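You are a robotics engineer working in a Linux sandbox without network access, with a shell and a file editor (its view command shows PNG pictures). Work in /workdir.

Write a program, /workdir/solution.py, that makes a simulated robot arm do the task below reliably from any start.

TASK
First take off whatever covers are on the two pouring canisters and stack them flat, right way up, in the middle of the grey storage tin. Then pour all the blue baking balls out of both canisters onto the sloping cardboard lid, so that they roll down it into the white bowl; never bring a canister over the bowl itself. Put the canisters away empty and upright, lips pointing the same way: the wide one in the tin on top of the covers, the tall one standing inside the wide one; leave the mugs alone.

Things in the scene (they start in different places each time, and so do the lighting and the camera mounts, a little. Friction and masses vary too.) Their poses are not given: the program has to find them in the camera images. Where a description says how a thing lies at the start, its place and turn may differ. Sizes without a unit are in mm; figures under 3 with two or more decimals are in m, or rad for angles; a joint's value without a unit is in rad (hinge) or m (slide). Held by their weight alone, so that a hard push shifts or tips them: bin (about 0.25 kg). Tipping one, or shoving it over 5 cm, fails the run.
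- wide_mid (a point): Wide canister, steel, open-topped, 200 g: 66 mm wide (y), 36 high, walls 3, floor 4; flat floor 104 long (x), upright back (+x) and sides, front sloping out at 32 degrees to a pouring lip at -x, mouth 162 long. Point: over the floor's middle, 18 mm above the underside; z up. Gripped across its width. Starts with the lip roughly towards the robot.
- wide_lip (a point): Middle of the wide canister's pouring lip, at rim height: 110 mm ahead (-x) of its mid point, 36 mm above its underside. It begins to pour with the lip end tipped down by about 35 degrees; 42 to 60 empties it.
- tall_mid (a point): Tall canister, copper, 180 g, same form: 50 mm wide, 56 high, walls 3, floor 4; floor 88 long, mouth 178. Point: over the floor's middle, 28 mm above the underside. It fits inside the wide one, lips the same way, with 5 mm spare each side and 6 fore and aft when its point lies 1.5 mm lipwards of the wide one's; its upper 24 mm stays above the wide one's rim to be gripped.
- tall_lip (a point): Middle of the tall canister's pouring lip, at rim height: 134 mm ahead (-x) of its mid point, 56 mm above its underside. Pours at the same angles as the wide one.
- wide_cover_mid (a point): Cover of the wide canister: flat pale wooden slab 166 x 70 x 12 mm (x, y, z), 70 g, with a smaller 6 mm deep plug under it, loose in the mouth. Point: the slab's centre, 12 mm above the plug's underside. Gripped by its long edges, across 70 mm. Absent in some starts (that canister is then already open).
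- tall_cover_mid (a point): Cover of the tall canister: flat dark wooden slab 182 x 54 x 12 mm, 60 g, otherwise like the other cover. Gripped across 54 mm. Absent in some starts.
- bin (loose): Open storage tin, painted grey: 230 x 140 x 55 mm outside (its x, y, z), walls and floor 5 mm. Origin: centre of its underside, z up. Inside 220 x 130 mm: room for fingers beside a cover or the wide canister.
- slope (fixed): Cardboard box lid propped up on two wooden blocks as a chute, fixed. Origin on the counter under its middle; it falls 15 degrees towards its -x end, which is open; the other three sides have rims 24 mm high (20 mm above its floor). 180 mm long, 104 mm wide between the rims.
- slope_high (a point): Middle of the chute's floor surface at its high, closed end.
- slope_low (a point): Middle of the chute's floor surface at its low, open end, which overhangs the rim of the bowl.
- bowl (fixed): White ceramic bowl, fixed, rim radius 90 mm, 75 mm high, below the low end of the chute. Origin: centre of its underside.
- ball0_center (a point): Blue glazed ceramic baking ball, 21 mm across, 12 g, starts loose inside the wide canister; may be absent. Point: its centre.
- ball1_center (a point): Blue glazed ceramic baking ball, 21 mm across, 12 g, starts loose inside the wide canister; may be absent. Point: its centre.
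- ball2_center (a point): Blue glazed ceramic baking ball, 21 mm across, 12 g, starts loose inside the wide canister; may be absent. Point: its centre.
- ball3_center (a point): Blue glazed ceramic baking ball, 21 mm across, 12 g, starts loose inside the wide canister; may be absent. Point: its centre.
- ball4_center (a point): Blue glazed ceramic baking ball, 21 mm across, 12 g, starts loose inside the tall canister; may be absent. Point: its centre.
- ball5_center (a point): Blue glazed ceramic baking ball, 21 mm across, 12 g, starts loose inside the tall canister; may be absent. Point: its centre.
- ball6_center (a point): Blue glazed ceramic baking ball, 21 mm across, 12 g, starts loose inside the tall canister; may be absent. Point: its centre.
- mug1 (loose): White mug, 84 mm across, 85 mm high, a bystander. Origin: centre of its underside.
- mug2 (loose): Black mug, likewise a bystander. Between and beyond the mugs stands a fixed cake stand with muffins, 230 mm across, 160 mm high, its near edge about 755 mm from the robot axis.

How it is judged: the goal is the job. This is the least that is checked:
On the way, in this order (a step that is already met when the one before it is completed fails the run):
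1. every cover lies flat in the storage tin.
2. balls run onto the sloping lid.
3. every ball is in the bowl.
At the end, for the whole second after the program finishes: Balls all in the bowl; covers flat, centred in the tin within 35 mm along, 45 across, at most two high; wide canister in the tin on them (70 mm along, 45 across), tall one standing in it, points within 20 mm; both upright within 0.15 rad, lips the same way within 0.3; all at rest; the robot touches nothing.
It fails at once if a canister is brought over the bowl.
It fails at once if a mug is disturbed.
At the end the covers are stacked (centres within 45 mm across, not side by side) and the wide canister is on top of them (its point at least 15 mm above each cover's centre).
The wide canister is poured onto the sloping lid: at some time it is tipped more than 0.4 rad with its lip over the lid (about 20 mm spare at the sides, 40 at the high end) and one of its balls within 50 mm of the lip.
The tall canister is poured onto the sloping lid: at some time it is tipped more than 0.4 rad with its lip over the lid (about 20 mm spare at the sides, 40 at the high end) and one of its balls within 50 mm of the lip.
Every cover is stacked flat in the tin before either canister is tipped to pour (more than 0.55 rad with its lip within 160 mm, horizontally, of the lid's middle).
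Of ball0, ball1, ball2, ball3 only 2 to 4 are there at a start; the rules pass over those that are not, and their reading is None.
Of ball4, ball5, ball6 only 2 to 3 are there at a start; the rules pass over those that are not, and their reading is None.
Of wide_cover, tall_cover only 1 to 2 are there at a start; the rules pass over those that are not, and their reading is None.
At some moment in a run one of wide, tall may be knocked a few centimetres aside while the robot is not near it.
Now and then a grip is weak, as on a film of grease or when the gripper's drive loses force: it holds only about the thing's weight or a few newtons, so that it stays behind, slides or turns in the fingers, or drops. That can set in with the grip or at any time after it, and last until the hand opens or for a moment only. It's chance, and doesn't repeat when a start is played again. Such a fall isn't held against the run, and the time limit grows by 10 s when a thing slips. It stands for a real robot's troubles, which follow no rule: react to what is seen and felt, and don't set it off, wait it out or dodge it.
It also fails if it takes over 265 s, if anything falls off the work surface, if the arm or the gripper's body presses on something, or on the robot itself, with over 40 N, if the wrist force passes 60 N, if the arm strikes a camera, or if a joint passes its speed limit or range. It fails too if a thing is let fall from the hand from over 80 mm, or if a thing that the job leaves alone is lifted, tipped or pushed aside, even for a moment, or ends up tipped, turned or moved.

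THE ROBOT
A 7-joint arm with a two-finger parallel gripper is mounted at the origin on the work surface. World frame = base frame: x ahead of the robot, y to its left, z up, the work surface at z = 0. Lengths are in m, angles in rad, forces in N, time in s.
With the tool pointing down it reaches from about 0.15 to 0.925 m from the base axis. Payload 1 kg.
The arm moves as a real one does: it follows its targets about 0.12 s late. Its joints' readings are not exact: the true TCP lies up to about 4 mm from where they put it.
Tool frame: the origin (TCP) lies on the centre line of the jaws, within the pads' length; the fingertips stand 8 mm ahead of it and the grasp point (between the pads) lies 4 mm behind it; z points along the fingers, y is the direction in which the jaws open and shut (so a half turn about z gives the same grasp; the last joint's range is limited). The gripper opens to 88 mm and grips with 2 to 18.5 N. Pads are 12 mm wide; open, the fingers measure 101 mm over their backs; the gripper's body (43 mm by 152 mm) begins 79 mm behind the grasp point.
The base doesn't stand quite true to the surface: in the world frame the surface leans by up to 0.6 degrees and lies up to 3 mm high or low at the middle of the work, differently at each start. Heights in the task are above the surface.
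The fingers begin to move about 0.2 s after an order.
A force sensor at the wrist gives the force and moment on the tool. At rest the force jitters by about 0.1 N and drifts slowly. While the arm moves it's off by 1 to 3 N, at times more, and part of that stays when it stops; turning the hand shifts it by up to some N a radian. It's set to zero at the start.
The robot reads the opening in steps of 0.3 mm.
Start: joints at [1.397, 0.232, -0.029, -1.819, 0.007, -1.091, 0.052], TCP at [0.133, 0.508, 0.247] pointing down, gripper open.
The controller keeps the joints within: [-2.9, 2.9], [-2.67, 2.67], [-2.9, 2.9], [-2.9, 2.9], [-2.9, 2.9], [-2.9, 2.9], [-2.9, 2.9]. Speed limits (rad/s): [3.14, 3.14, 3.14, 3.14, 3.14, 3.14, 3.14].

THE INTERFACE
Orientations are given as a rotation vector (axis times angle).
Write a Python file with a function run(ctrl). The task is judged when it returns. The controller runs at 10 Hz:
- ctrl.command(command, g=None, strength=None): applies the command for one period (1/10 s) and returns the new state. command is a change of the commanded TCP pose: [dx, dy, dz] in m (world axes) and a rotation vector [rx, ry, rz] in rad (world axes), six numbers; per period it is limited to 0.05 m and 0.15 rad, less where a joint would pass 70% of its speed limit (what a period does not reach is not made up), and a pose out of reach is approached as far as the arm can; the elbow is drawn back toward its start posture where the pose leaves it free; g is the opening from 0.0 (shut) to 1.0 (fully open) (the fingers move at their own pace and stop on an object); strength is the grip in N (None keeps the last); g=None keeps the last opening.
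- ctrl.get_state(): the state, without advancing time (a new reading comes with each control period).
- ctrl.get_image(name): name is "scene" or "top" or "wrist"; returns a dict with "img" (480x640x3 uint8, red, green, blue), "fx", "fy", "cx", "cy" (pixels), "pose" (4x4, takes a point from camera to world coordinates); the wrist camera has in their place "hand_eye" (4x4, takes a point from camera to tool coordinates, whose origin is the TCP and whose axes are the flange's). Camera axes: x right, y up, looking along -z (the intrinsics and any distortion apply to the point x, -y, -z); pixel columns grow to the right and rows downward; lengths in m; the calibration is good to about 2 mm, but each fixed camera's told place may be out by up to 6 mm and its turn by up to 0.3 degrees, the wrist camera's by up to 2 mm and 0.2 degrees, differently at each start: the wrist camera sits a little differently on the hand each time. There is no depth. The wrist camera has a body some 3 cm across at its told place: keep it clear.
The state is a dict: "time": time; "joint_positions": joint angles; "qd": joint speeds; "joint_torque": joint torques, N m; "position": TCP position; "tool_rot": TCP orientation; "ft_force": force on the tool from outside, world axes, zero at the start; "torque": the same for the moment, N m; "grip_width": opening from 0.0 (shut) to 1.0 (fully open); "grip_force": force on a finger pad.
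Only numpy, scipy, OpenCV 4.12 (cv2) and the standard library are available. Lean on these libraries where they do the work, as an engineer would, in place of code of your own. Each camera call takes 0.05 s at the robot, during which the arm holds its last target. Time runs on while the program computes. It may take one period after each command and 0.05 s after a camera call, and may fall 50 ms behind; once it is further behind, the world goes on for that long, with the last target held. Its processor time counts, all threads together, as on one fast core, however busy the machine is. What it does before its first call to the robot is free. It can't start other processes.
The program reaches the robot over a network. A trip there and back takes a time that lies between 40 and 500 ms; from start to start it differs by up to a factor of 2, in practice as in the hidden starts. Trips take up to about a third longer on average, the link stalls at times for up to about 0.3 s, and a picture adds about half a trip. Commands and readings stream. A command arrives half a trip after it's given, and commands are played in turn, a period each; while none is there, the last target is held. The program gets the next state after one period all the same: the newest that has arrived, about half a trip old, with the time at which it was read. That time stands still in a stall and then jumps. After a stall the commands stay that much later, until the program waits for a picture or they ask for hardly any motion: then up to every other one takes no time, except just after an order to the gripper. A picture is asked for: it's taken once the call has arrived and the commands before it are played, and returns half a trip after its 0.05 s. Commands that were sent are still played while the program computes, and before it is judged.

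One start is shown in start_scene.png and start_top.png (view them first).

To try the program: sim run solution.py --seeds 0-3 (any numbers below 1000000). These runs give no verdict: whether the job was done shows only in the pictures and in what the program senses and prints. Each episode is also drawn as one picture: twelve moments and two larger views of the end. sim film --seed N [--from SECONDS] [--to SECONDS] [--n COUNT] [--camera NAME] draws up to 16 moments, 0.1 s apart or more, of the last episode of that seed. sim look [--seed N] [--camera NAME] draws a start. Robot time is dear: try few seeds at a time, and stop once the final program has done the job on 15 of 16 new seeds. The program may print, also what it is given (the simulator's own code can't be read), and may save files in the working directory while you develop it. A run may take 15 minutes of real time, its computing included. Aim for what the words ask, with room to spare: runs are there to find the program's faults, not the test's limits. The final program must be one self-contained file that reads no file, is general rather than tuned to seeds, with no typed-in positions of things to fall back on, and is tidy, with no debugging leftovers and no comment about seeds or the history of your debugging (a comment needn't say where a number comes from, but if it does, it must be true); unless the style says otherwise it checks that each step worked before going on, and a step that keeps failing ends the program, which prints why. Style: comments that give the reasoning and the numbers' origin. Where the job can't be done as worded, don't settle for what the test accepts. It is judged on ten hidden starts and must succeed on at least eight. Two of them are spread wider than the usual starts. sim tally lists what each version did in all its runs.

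View /workdir/start_scene.png

View /workdir/start_top.png

```bash
cd /workdir; ls -la; sim --help; sim run --help; sim look --help; sim film --help; nproc; python3 -V
```

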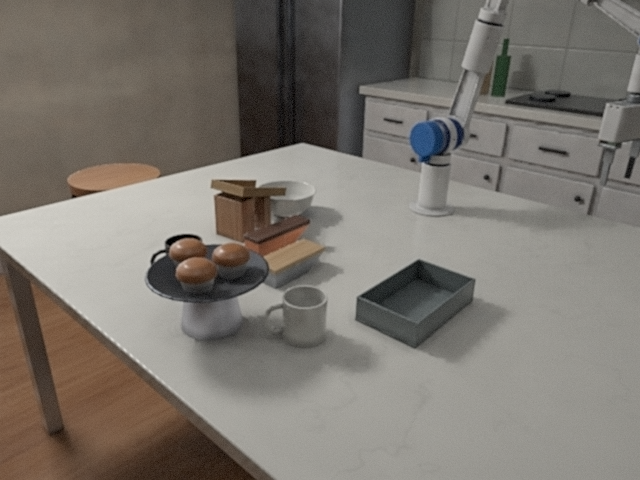

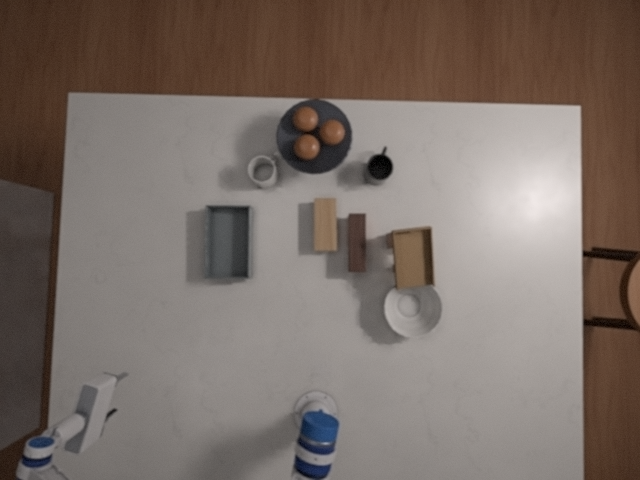

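```text
total 756
drwxr-xr-x  3 agent agent   4096 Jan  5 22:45 .
drwxr-xr-x 23 root  root    4096 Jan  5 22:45 ..
drwxr-xr-x  2 agent agent   4096 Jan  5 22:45 pics
-rw-r--r--  1 agent agent 413201 Jan  1  1970 start_scene.png
-rw-r--r--  1 agent agent 348142 Jan  1  1970 start_top.png
usage: sim [-h] {run,look,film,tally} ...

positional arguments:
  {run,look,film,tally}

options:
  -h, --help            show this help message and exit
usage: sim run [-h] [--seeds SEEDS] [--film] program

positional arguments:
  program

options:
  -h, --help     show this help message and exit
  --seeds SEEDS
  --film
usage: sim look [-h] [--seed SEED] [--camera CAMERA]

options:
  -h, --help       show this help message and exit
  --seed SEED
  --camera CAMERA
usage: sim film [-h] [--seed SEED] [--from START] [--to STOP] [--n N]
                [--camera CAMERA]

options:
  -h, --help       show this help message and exit
  --seed SEED
  --from START
  --to STOP
  --n N
  --camera CAMERA
4
Python 3.13.15
```

```bash
cd /workdir; mkdir -p d; cat > probe.py <<'E'
import numpy as np, pickle, time, os
def run(ctrl):
    s=ctrl.get_state(); print(s)
    o={n:ctrl.get_image(n) for n in ("scene","top","wrist")}
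    for n in o: print(n,{k:v for k,v in o[n].items() if k!='img'})
    o['s']=s
    print(ctrl.get_state()['time'], os.getcwd())
    pickle.dump(o,open('d/p_%d.pkl'%(time.time()*1000),'wb'))
E
time sim run probe.py --seeds 0; ls d pics; for s in 1 2 3 4 5 6 7 8; do sim look --seed $s --camera top; done
```

```text
seed 0: ran (2.0 s)
  peaks (forces smoothed over 0.04 s; joint_speed as a share of its limit): {'wrist_N': 0.01, 'joint_speed': 0.0}
  printed:
    {'time': 0.0, 'joint_positions': array([ 1.3974947 ,  0.23216728, -0.02861834, -1.81943826,  0.0075936 ,
           -1.09068784,  0.0521094 ]), 'qd': array([-0.00126833, -0.00052314, -0.00035266, -0.0005764 ,  0.00028761,
            0.00255474,  0.00114281]), 'joint_torque': array([ -0.0322245 , -10.98523806,  -0.37354834,   6.5823346 ,
            -0.22568858,   0.0166639 ,   0.02764528]), 'position': array([0.13325362, 0.50784111, 0.24613364]), 'tool_rot': array([ 2.48736030e+00,  1.91856926e+00, -8.65045600e-04]), 'ft_force': array([0., 0., 0.]), 'torque': array([-0.00330733, -0.0021393 , -0.00497474]), 'grip_force': 0.0, 'grip_width': 1.0014185201997277}
    scene {'fx': 521.1416611502221, 'fy': 521.1416611502221, 'cx': 314.01909132894343, 'cy': 233.03414303138763, 'pose': array([[-0.69557284, -0.29494909,  0.65512095,  1.3364654 ],
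           [ 0.71833823, -0.30198874,  0.62673199,  0.76770641],
           [ 0.01298512,  0.90653617,  0.42192837,  0.60317754],
           [ 0.        ,  0.        ,  0.        ,  1.        ]])}
    top {'fx': 381.3941869154646, 'fy': 381.3941869154646, 'cx': 316.93651353745906, 'cy': 240.55643937442923, 'pose': array([[-0.00734721,  0.99580923, -0.09115916,  0.46212754],
           [-0.99996693, -0.00763443, -0.00280241, -0.0023447 ],
           [-0.00348661,  0.09113555,  0.99583239,  1.2421848 ],
           [ 0.        ,  0.        ,  0.        ,  1.        ]])}
    wrist {'fx': 416.4521492441301, 'fy': 416.4521492441301, 'cx': 326.2123448084874, 'cy': 246.6880522443347, 'hand_eye': array([[ 1.18391799e-03,  9.58594021e-01,  2.84773771e-01,
             7.71560294e-02],
           [ 9.99999296e-01, -1.11149500e-03, -4.15925567e-04,
            -1.16357199e-02],
           [-8.21791386e-05,  2.84774063e-01, -9.58594662e-01,
            -1.39756879e-01],
           [ 0.00000000e+00,  0.00000000e+00,  0.00000000e+00,
             1.00000000e+00]])}
    0.6333 /workdir
1 run
d:
p_1799214894932.pkl

pics:
picture: /workdir/pics/look_1.png
picture: /workdir/pics/look_2.png
picture: /workdir/pics/look_3.png
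picture: /workdir/pics/look_4.png
picture: /workdir/pics/look_5.png
picture: /workdir/pics/look_6.png
picture: /workdir/pics/look_7.png
picture: /workdir/pics/look_8.png

real	0m4.710s
user	0m0.027s
sys	0m0.007s
```

```bash
cd /workdir; for s in 9 10 11 12 13 14 15 16 17 18; do sim look --seed $s --camera top >/dev/null; done; cat > mont.py <<'E'
import cv2,sys,numpy as np
def mont(ims,n,out):
    while len(ims)%n: ims.append(ims[0]*0)
    cv2.imwrite(out,np.vstack([np.hstack(ims[i:i+n]) for i in range(0,len(ims),n)]))
E
python3 -c "
from mont import *
ims=[cv2.imread(f'pics/look_{i}.png') for i in range(1,19)]
print(ims[0].shape)
mont([cv2.resize(i[70:440,110:540],None,fx=1.3,fy=1.3) for i in ims[:9]],3,'m.png')
mont([cv2.resize(i[70:440,110:540],None,fx=1.3,fy=1.3) for i in ims[9:]],3,'m2.png')"
```

View /workdir/m.png

View /workdir/m2.png

```text
(480, 640, 3)
```

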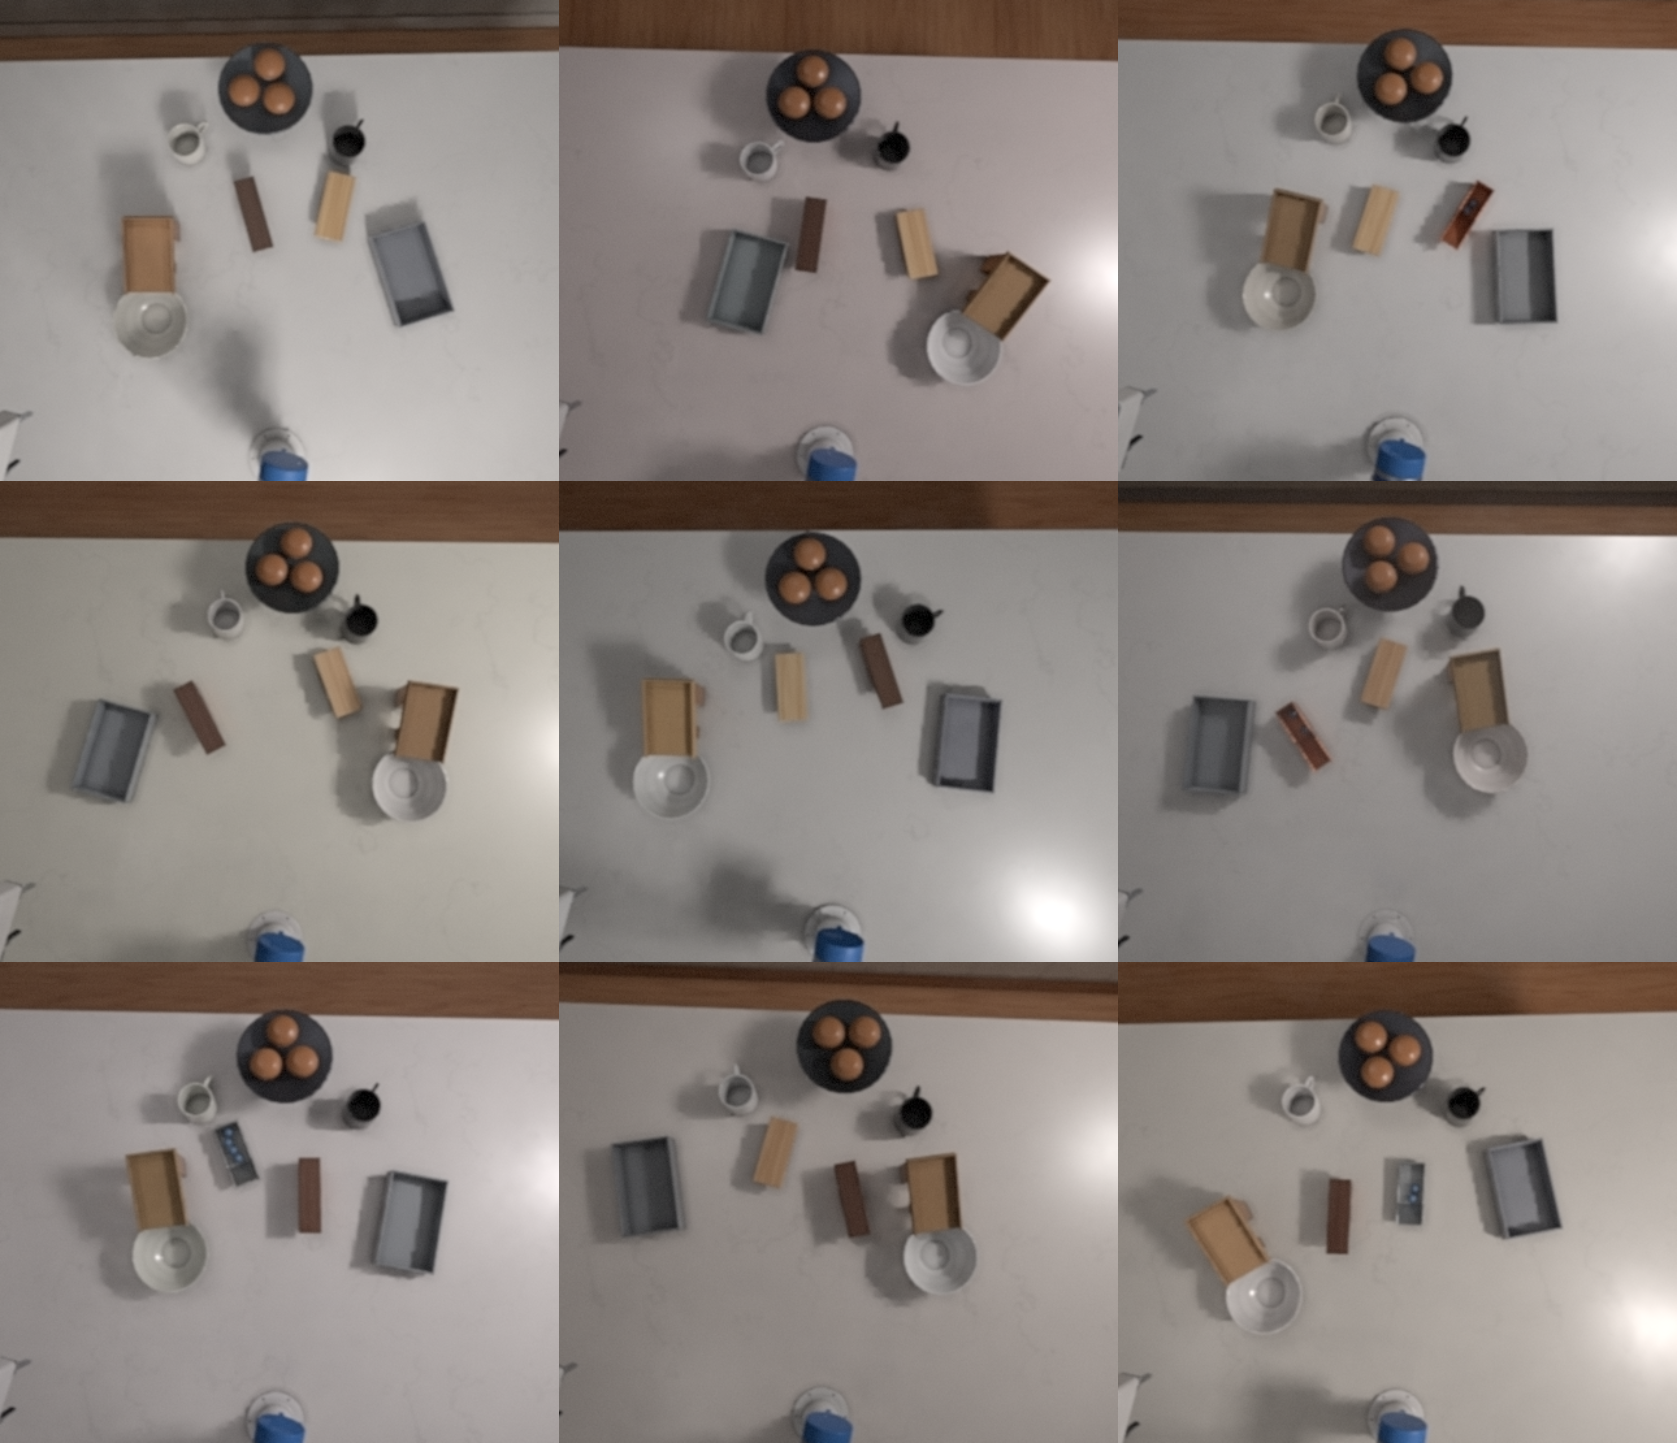

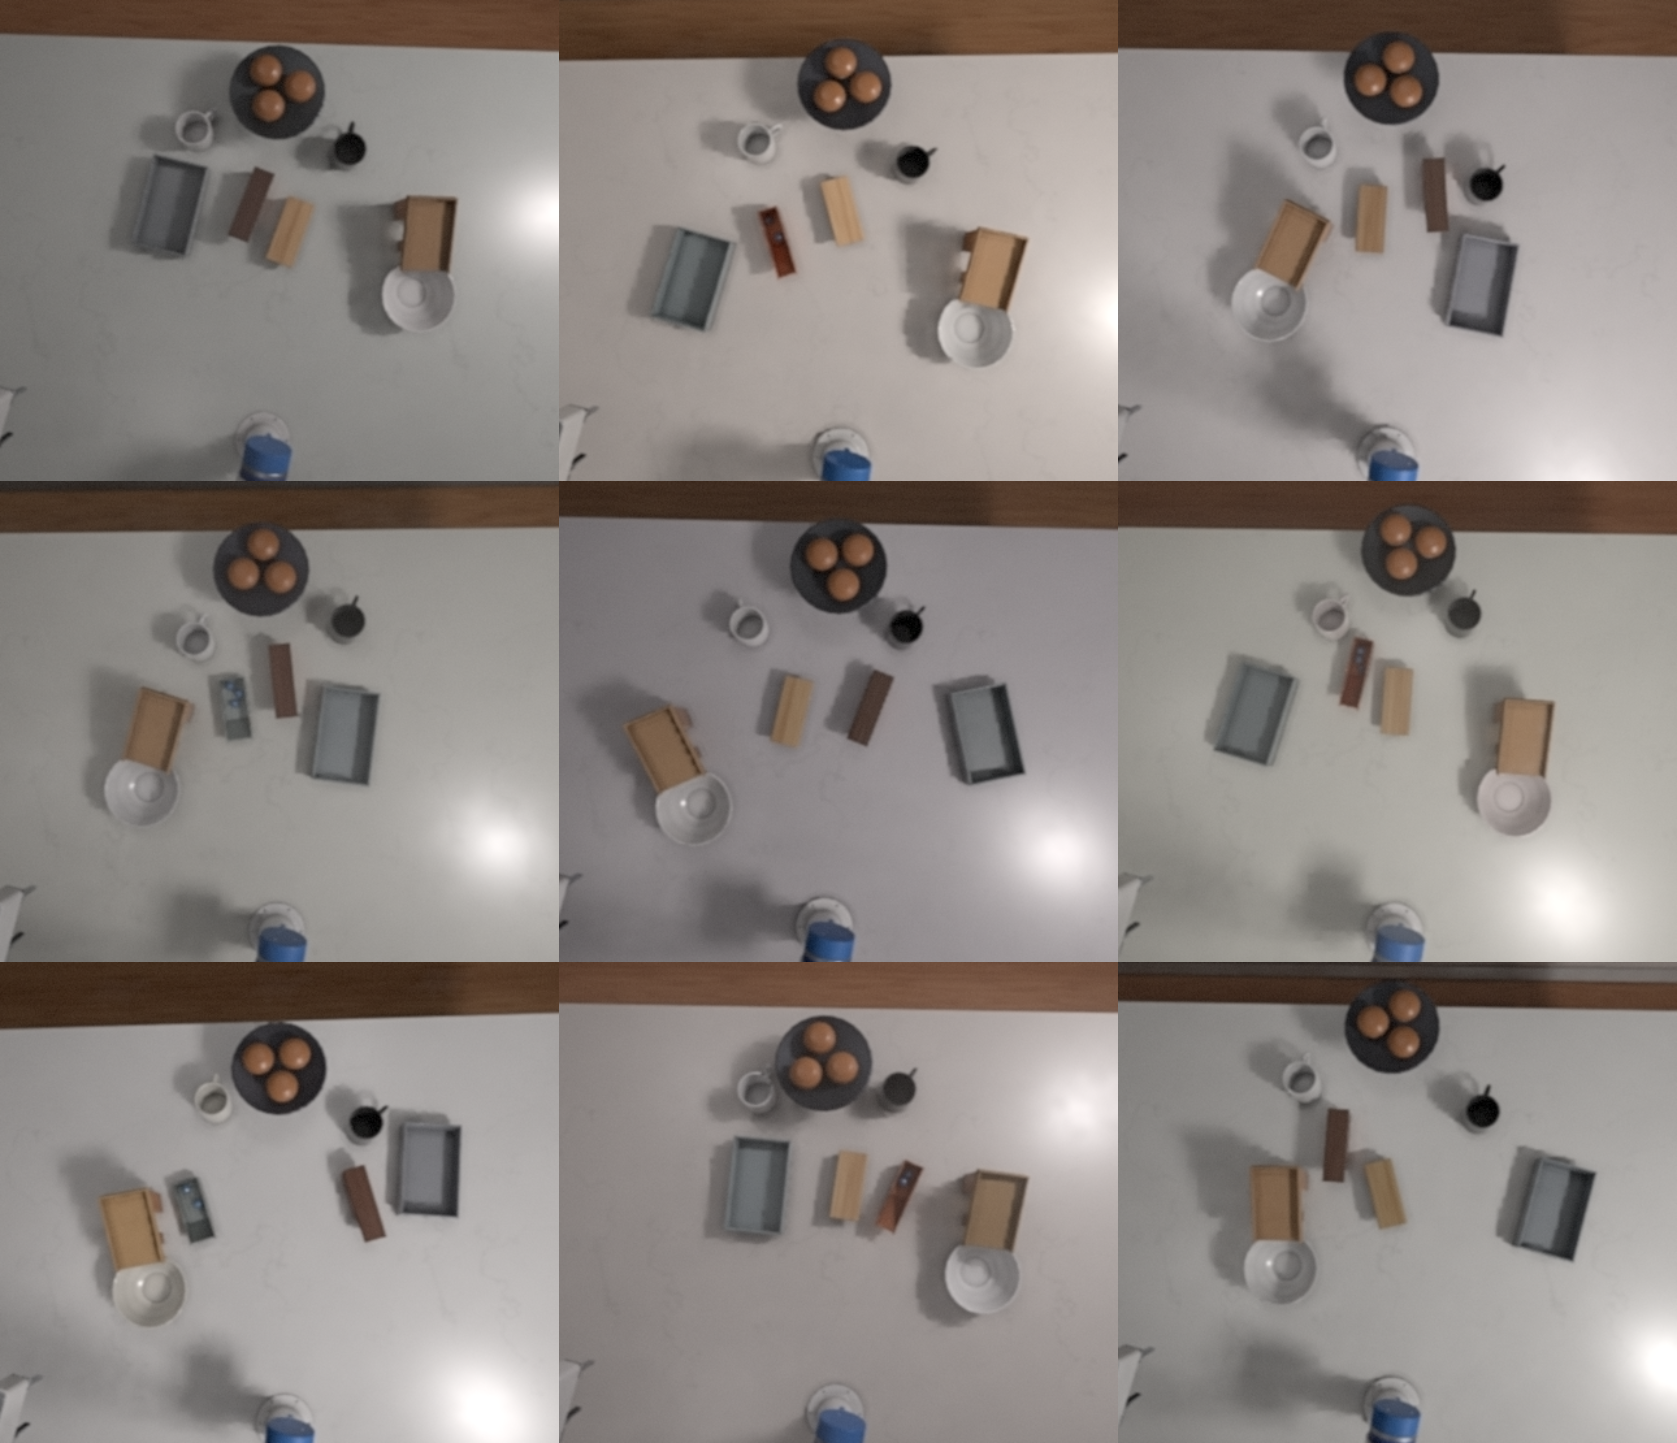

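```bash
cd /workdir; rm d/*; cat > probe.py <<'E'
import numpy as np, pickle, time, os
from scipy.spatial.transform import Rotation as Ro
def run(ctrl):
    s=ctrl.get_state(); log=[]; pics=[]
    def snap(n):
        im=ctrl.get_image(n); pics.append((n,im,ctrl.get_state()))
    snap('top');snap('scene')
    P=[s['position'].copy(),Ro.from_rotvec(s['tool_rot'])]
    def go(p,yaw,tilt=0,g=None):
        R=Ro.from_euler('z',yaw)*Ro.from_euler('y',-tilt)*Ro.from_euler('x',np.pi)
        dp=np.array(p)-P[0]; dr=(R*P[1].inv()).as_rotvec()
        n=int(max(np.linalg.norm(dp)/.02,np.linalg.norm(dr)/.07,5))
        u=np.diff(.5-.5*np.cos(np.linspace(0,np.pi,n+1)))
        for k in list(u)+[0]*8:
            s=ctrl.command(np.r_[dp*k,dr*k],g); P[0]=P[0]+dp*k; log.append((P[0].copy(),s))
        P[1]=R
        print(s['time'],(s['position']-p).round(4),(Ro.from_rotvec(s['tool_rot'])*R.inv()).as_rotvec().round(4),s['joint_positions'].round(2),s['ft_force'].round(2),s['torque'].round(3))
    for y in (.3,.1,-.1,-.3):
        go([.5,y,.25],0); snap('wrist')
    go([.55,-.3,.3],.5,.9); snap('wrist'); snap('scene')
    go([.55,-.3,.3],-.6,.9); snap('wrist')
    go([.55,-.05,.17],0,0,0); snap('wrist');snap('top');snap('scene')
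    pickle.dump((pics,log),open('d/p_%d.pkl'%(pics[0][1]['fx']*1000),'wb'))
    print(pics[0][1]['fx'])
E
time sim run probe.py --seeds 0,3,7; ls d pics
```

```text
seed 0: ran (19.07 s)
  peaks (forces smoothed over 0.04 s; joint_speed as a share of its limit): {'wrist_N': 0.51, 'joint_speed': 0.67}
  printed:
    3.3 [0.0001 0.0001 0.0004] [-0.0002 -0.0005  0.0002] [ 0.78  0.37 -0.24 -1.65  0.09 -1.14  0.51] [ 1.14 -1.13 -0.15] [-0.04  -0.04  -0.012]
    5.25 [0.     0.0001 0.0004] [-0.0001 -0.0006  0.0006] [ 0.44  0.23 -0.22 -1.82  0.05 -1.09  0.21] [ 0.87 -1.4  -0.07] [-0.036 -0.041  0.005]
    7.1833 [0.0006 0.0001 0.0005] [-0.0003 -0.001   0.0007] [ 0.05  0.23 -0.22 -1.82  0.06 -1.09 -0.19] [ 0.76 -0.88  0.09] [-0.021 -0.039 -0.005]
    9.2417 [0.0004 0.0001 0.0005] [-0.     -0.0004  0.0006] [-0.36  0.35 -0.16 -1.66  0.06 -1.14 -0.54] [ 0.89 -1.13 -0.06] [-0.039 -0.031 -0.026]
    11.675 [0.0002 0.0002 0.0005] [ 0.0002 -0.0009  0.0006] [-0.93  0.29  0.14 -1.8   1.01 -1.04 -1.84] [ 0.28 -0.98  1.03] [-0.116  0.192 -0.019]
    14.4333 [-0.0046 -0.0024 -0.0065] [0.0114 0.0204 0.1073] [-0.04  0.15 -0.43 -2.07  0.27 -0.06 -0.21] [ 0.57 -1.7   0.7 ] [ 0.077  0.167 -0.037]
    16.975 [-0.0044 -0.0019 -0.0073] [0.0832 0.0246 0.0688] [-0.01  0.39 -0.08 -1.82  0.13 -0.98 -0.24] [ 1.02 -1.1  -0.05] [-0.057 -0.044 -0.005]
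    381.3941869154646
seed 3: ran (18.86 s)
  peaks (forces smoothed over 0.04 s; joint_speed as a share of its limit): {'wrist_N': 0.54, 'joint_speed': 0.67}
  printed:
    3.275 [0.0002 0.0005 0.0008] [-0.0001 -0.0014  0.0002] [ 0.77  0.37 -0.23 -1.65  0.09 -1.14  0.52] [ 0.02 -0.35 -0.26] [ 0.009 -0.004 -0.007]
    5.1917 [0.0001 0.0006 0.0007] [-0.0001 -0.0014  0.0006] [ 0.44  0.23 -0.21 -1.82  0.05 -1.09  0.21] [ 0.04 -0.18 -0.07] [-0.002  0.007  0.014]
    7.1 [0.0007 0.0005 0.0009] [-0.0002 -0.0018  0.0007] [ 0.05  0.23 -0.22 -1.82  0.06 -1.09 -0.19] [-0.08 -0.25 -0.14] [ 0.013  0.009 -0.   ]
    9.1417 [0.0005 0.0005 0.0008] [ 0.     -0.0013  0.0006] [-0.36  0.35 -0.16 -1.66  0.06 -1.14 -0.54] [-0.   -0.4  -0.34] [-0.011  0.021  0.001]
    11.575 [0.0002 0.0006 0.0008] [ 0.0007 -0.0017  0.0006] [-0.93  0.29  0.14 -1.8   1.01 -1.04 -1.84] [-0.28 -0.24 -0.12] [-0.128  0.223  0.002]
    14.325 [-0.0042 -0.0018 -0.0061] [0.0112 0.0188 0.1057] [-0.02  0.15 -0.45 -2.06  0.28 -0.06 -0.21] [-0.16 -0.34 -0.08] [ 0.119  0.206 -0.   ]
    16.8583 [-0.0042 -0.0013 -0.0068] [0.0824 0.0233 0.0671] [-0.01  0.39 -0.09 -1.82  0.14 -0.98 -0.24] [-0.14 -0.35 -0.28] [-0.037  0.003 -0.003]
    381.3941869154646
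seed 7: ran (18.99 s)
  peaks (forces smoothed over 0.04 s; joint_speed as a share of its limit): {'wrist_N': 0.59, 'joint_speed': 0.67}
  printed:
    3.2417 [0.0001 0.0001 0.0004] [-0.0001 -0.0005  0.0001] [ 0.77  0.37 -0.23 -1.65  0.09 -1.14  0.52] [-0.01 -0.64  0.04] [-0.009  0.001 -0.007]
    5.2333 [0.     0.0001 0.0004] [-0.0001 -0.0006  0.0005] [ 0.44  0.23 -0.21 -1.82  0.05 -1.09  0.21] [-0.16 -0.45  0.13] [ 0.006  0.012 -0.002]
    7.2333 [0.0005 0.0001 0.0005] [-0.0002 -0.0008  0.0005] [ 0.04  0.23 -0.21 -1.82  0.05 -1.09 -0.19] [-0.36 -0.46  0.11] [0.004 0.013 0.015]
    9.1417 [0.0004 0.0001 0.0005] [-0.     -0.0005  0.0006] [-0.36  0.35 -0.16 -1.66  0.06 -1.14 -0.54] [ 0.16 -0.45 -0.09] [-0.015  0.003 -0.003]
    11.3667 [0.0002 0.0004 0.0008] [ 0.0003 -0.0013  0.0009] [-0.93  0.29  0.13 -1.8   1.01 -1.04 -1.84] [-0.36 -0.55 -0.07] [-0.136  0.211 -0.002]
    14.55 [-0.0045 -0.0024 -0.0064] [0.0112 0.0204 0.1075] [-0.04  0.15 -0.43 -2.07  0.27 -0.06 -0.2 ] [-0.59 -0.44  0.03] [ 0.104  0.219 -0.024]
    17.05 [-0.0045 -0.0019 -0.0071] [0.0832 0.0244 0.0688] [-0.02  0.39 -0.08 -1.82  0.13 -0.98 -0.24] [-0.04 -0.56 -0.27] [-0.046 -0.013 -0.003]
    381.3941869154646
seed 0 drawn, picture: /workdir/pics/film_4_0.png
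seed 3 drawn, picture: /workdir/pics/film_4_3.png
seed 7 drawn, picture: /workdir/pics/film_4_7.png
3 run
d:
p_381394.pkl

pics:
film_4_0.png
film_4_3.png
film_4_7.png
look_1.png
look_10.png
look_11.png
look_12.png
look_13.png
look_14.png
look_15.png
look_16.png
look_17.png
look_18.png
look_2.png
look_3.png
look_4.png
look_5.png
look_6.png
look_7.png
look_8.png
look_9.png

real	0m17.550s
user	0m0.018s
sys	0m0.010s
```

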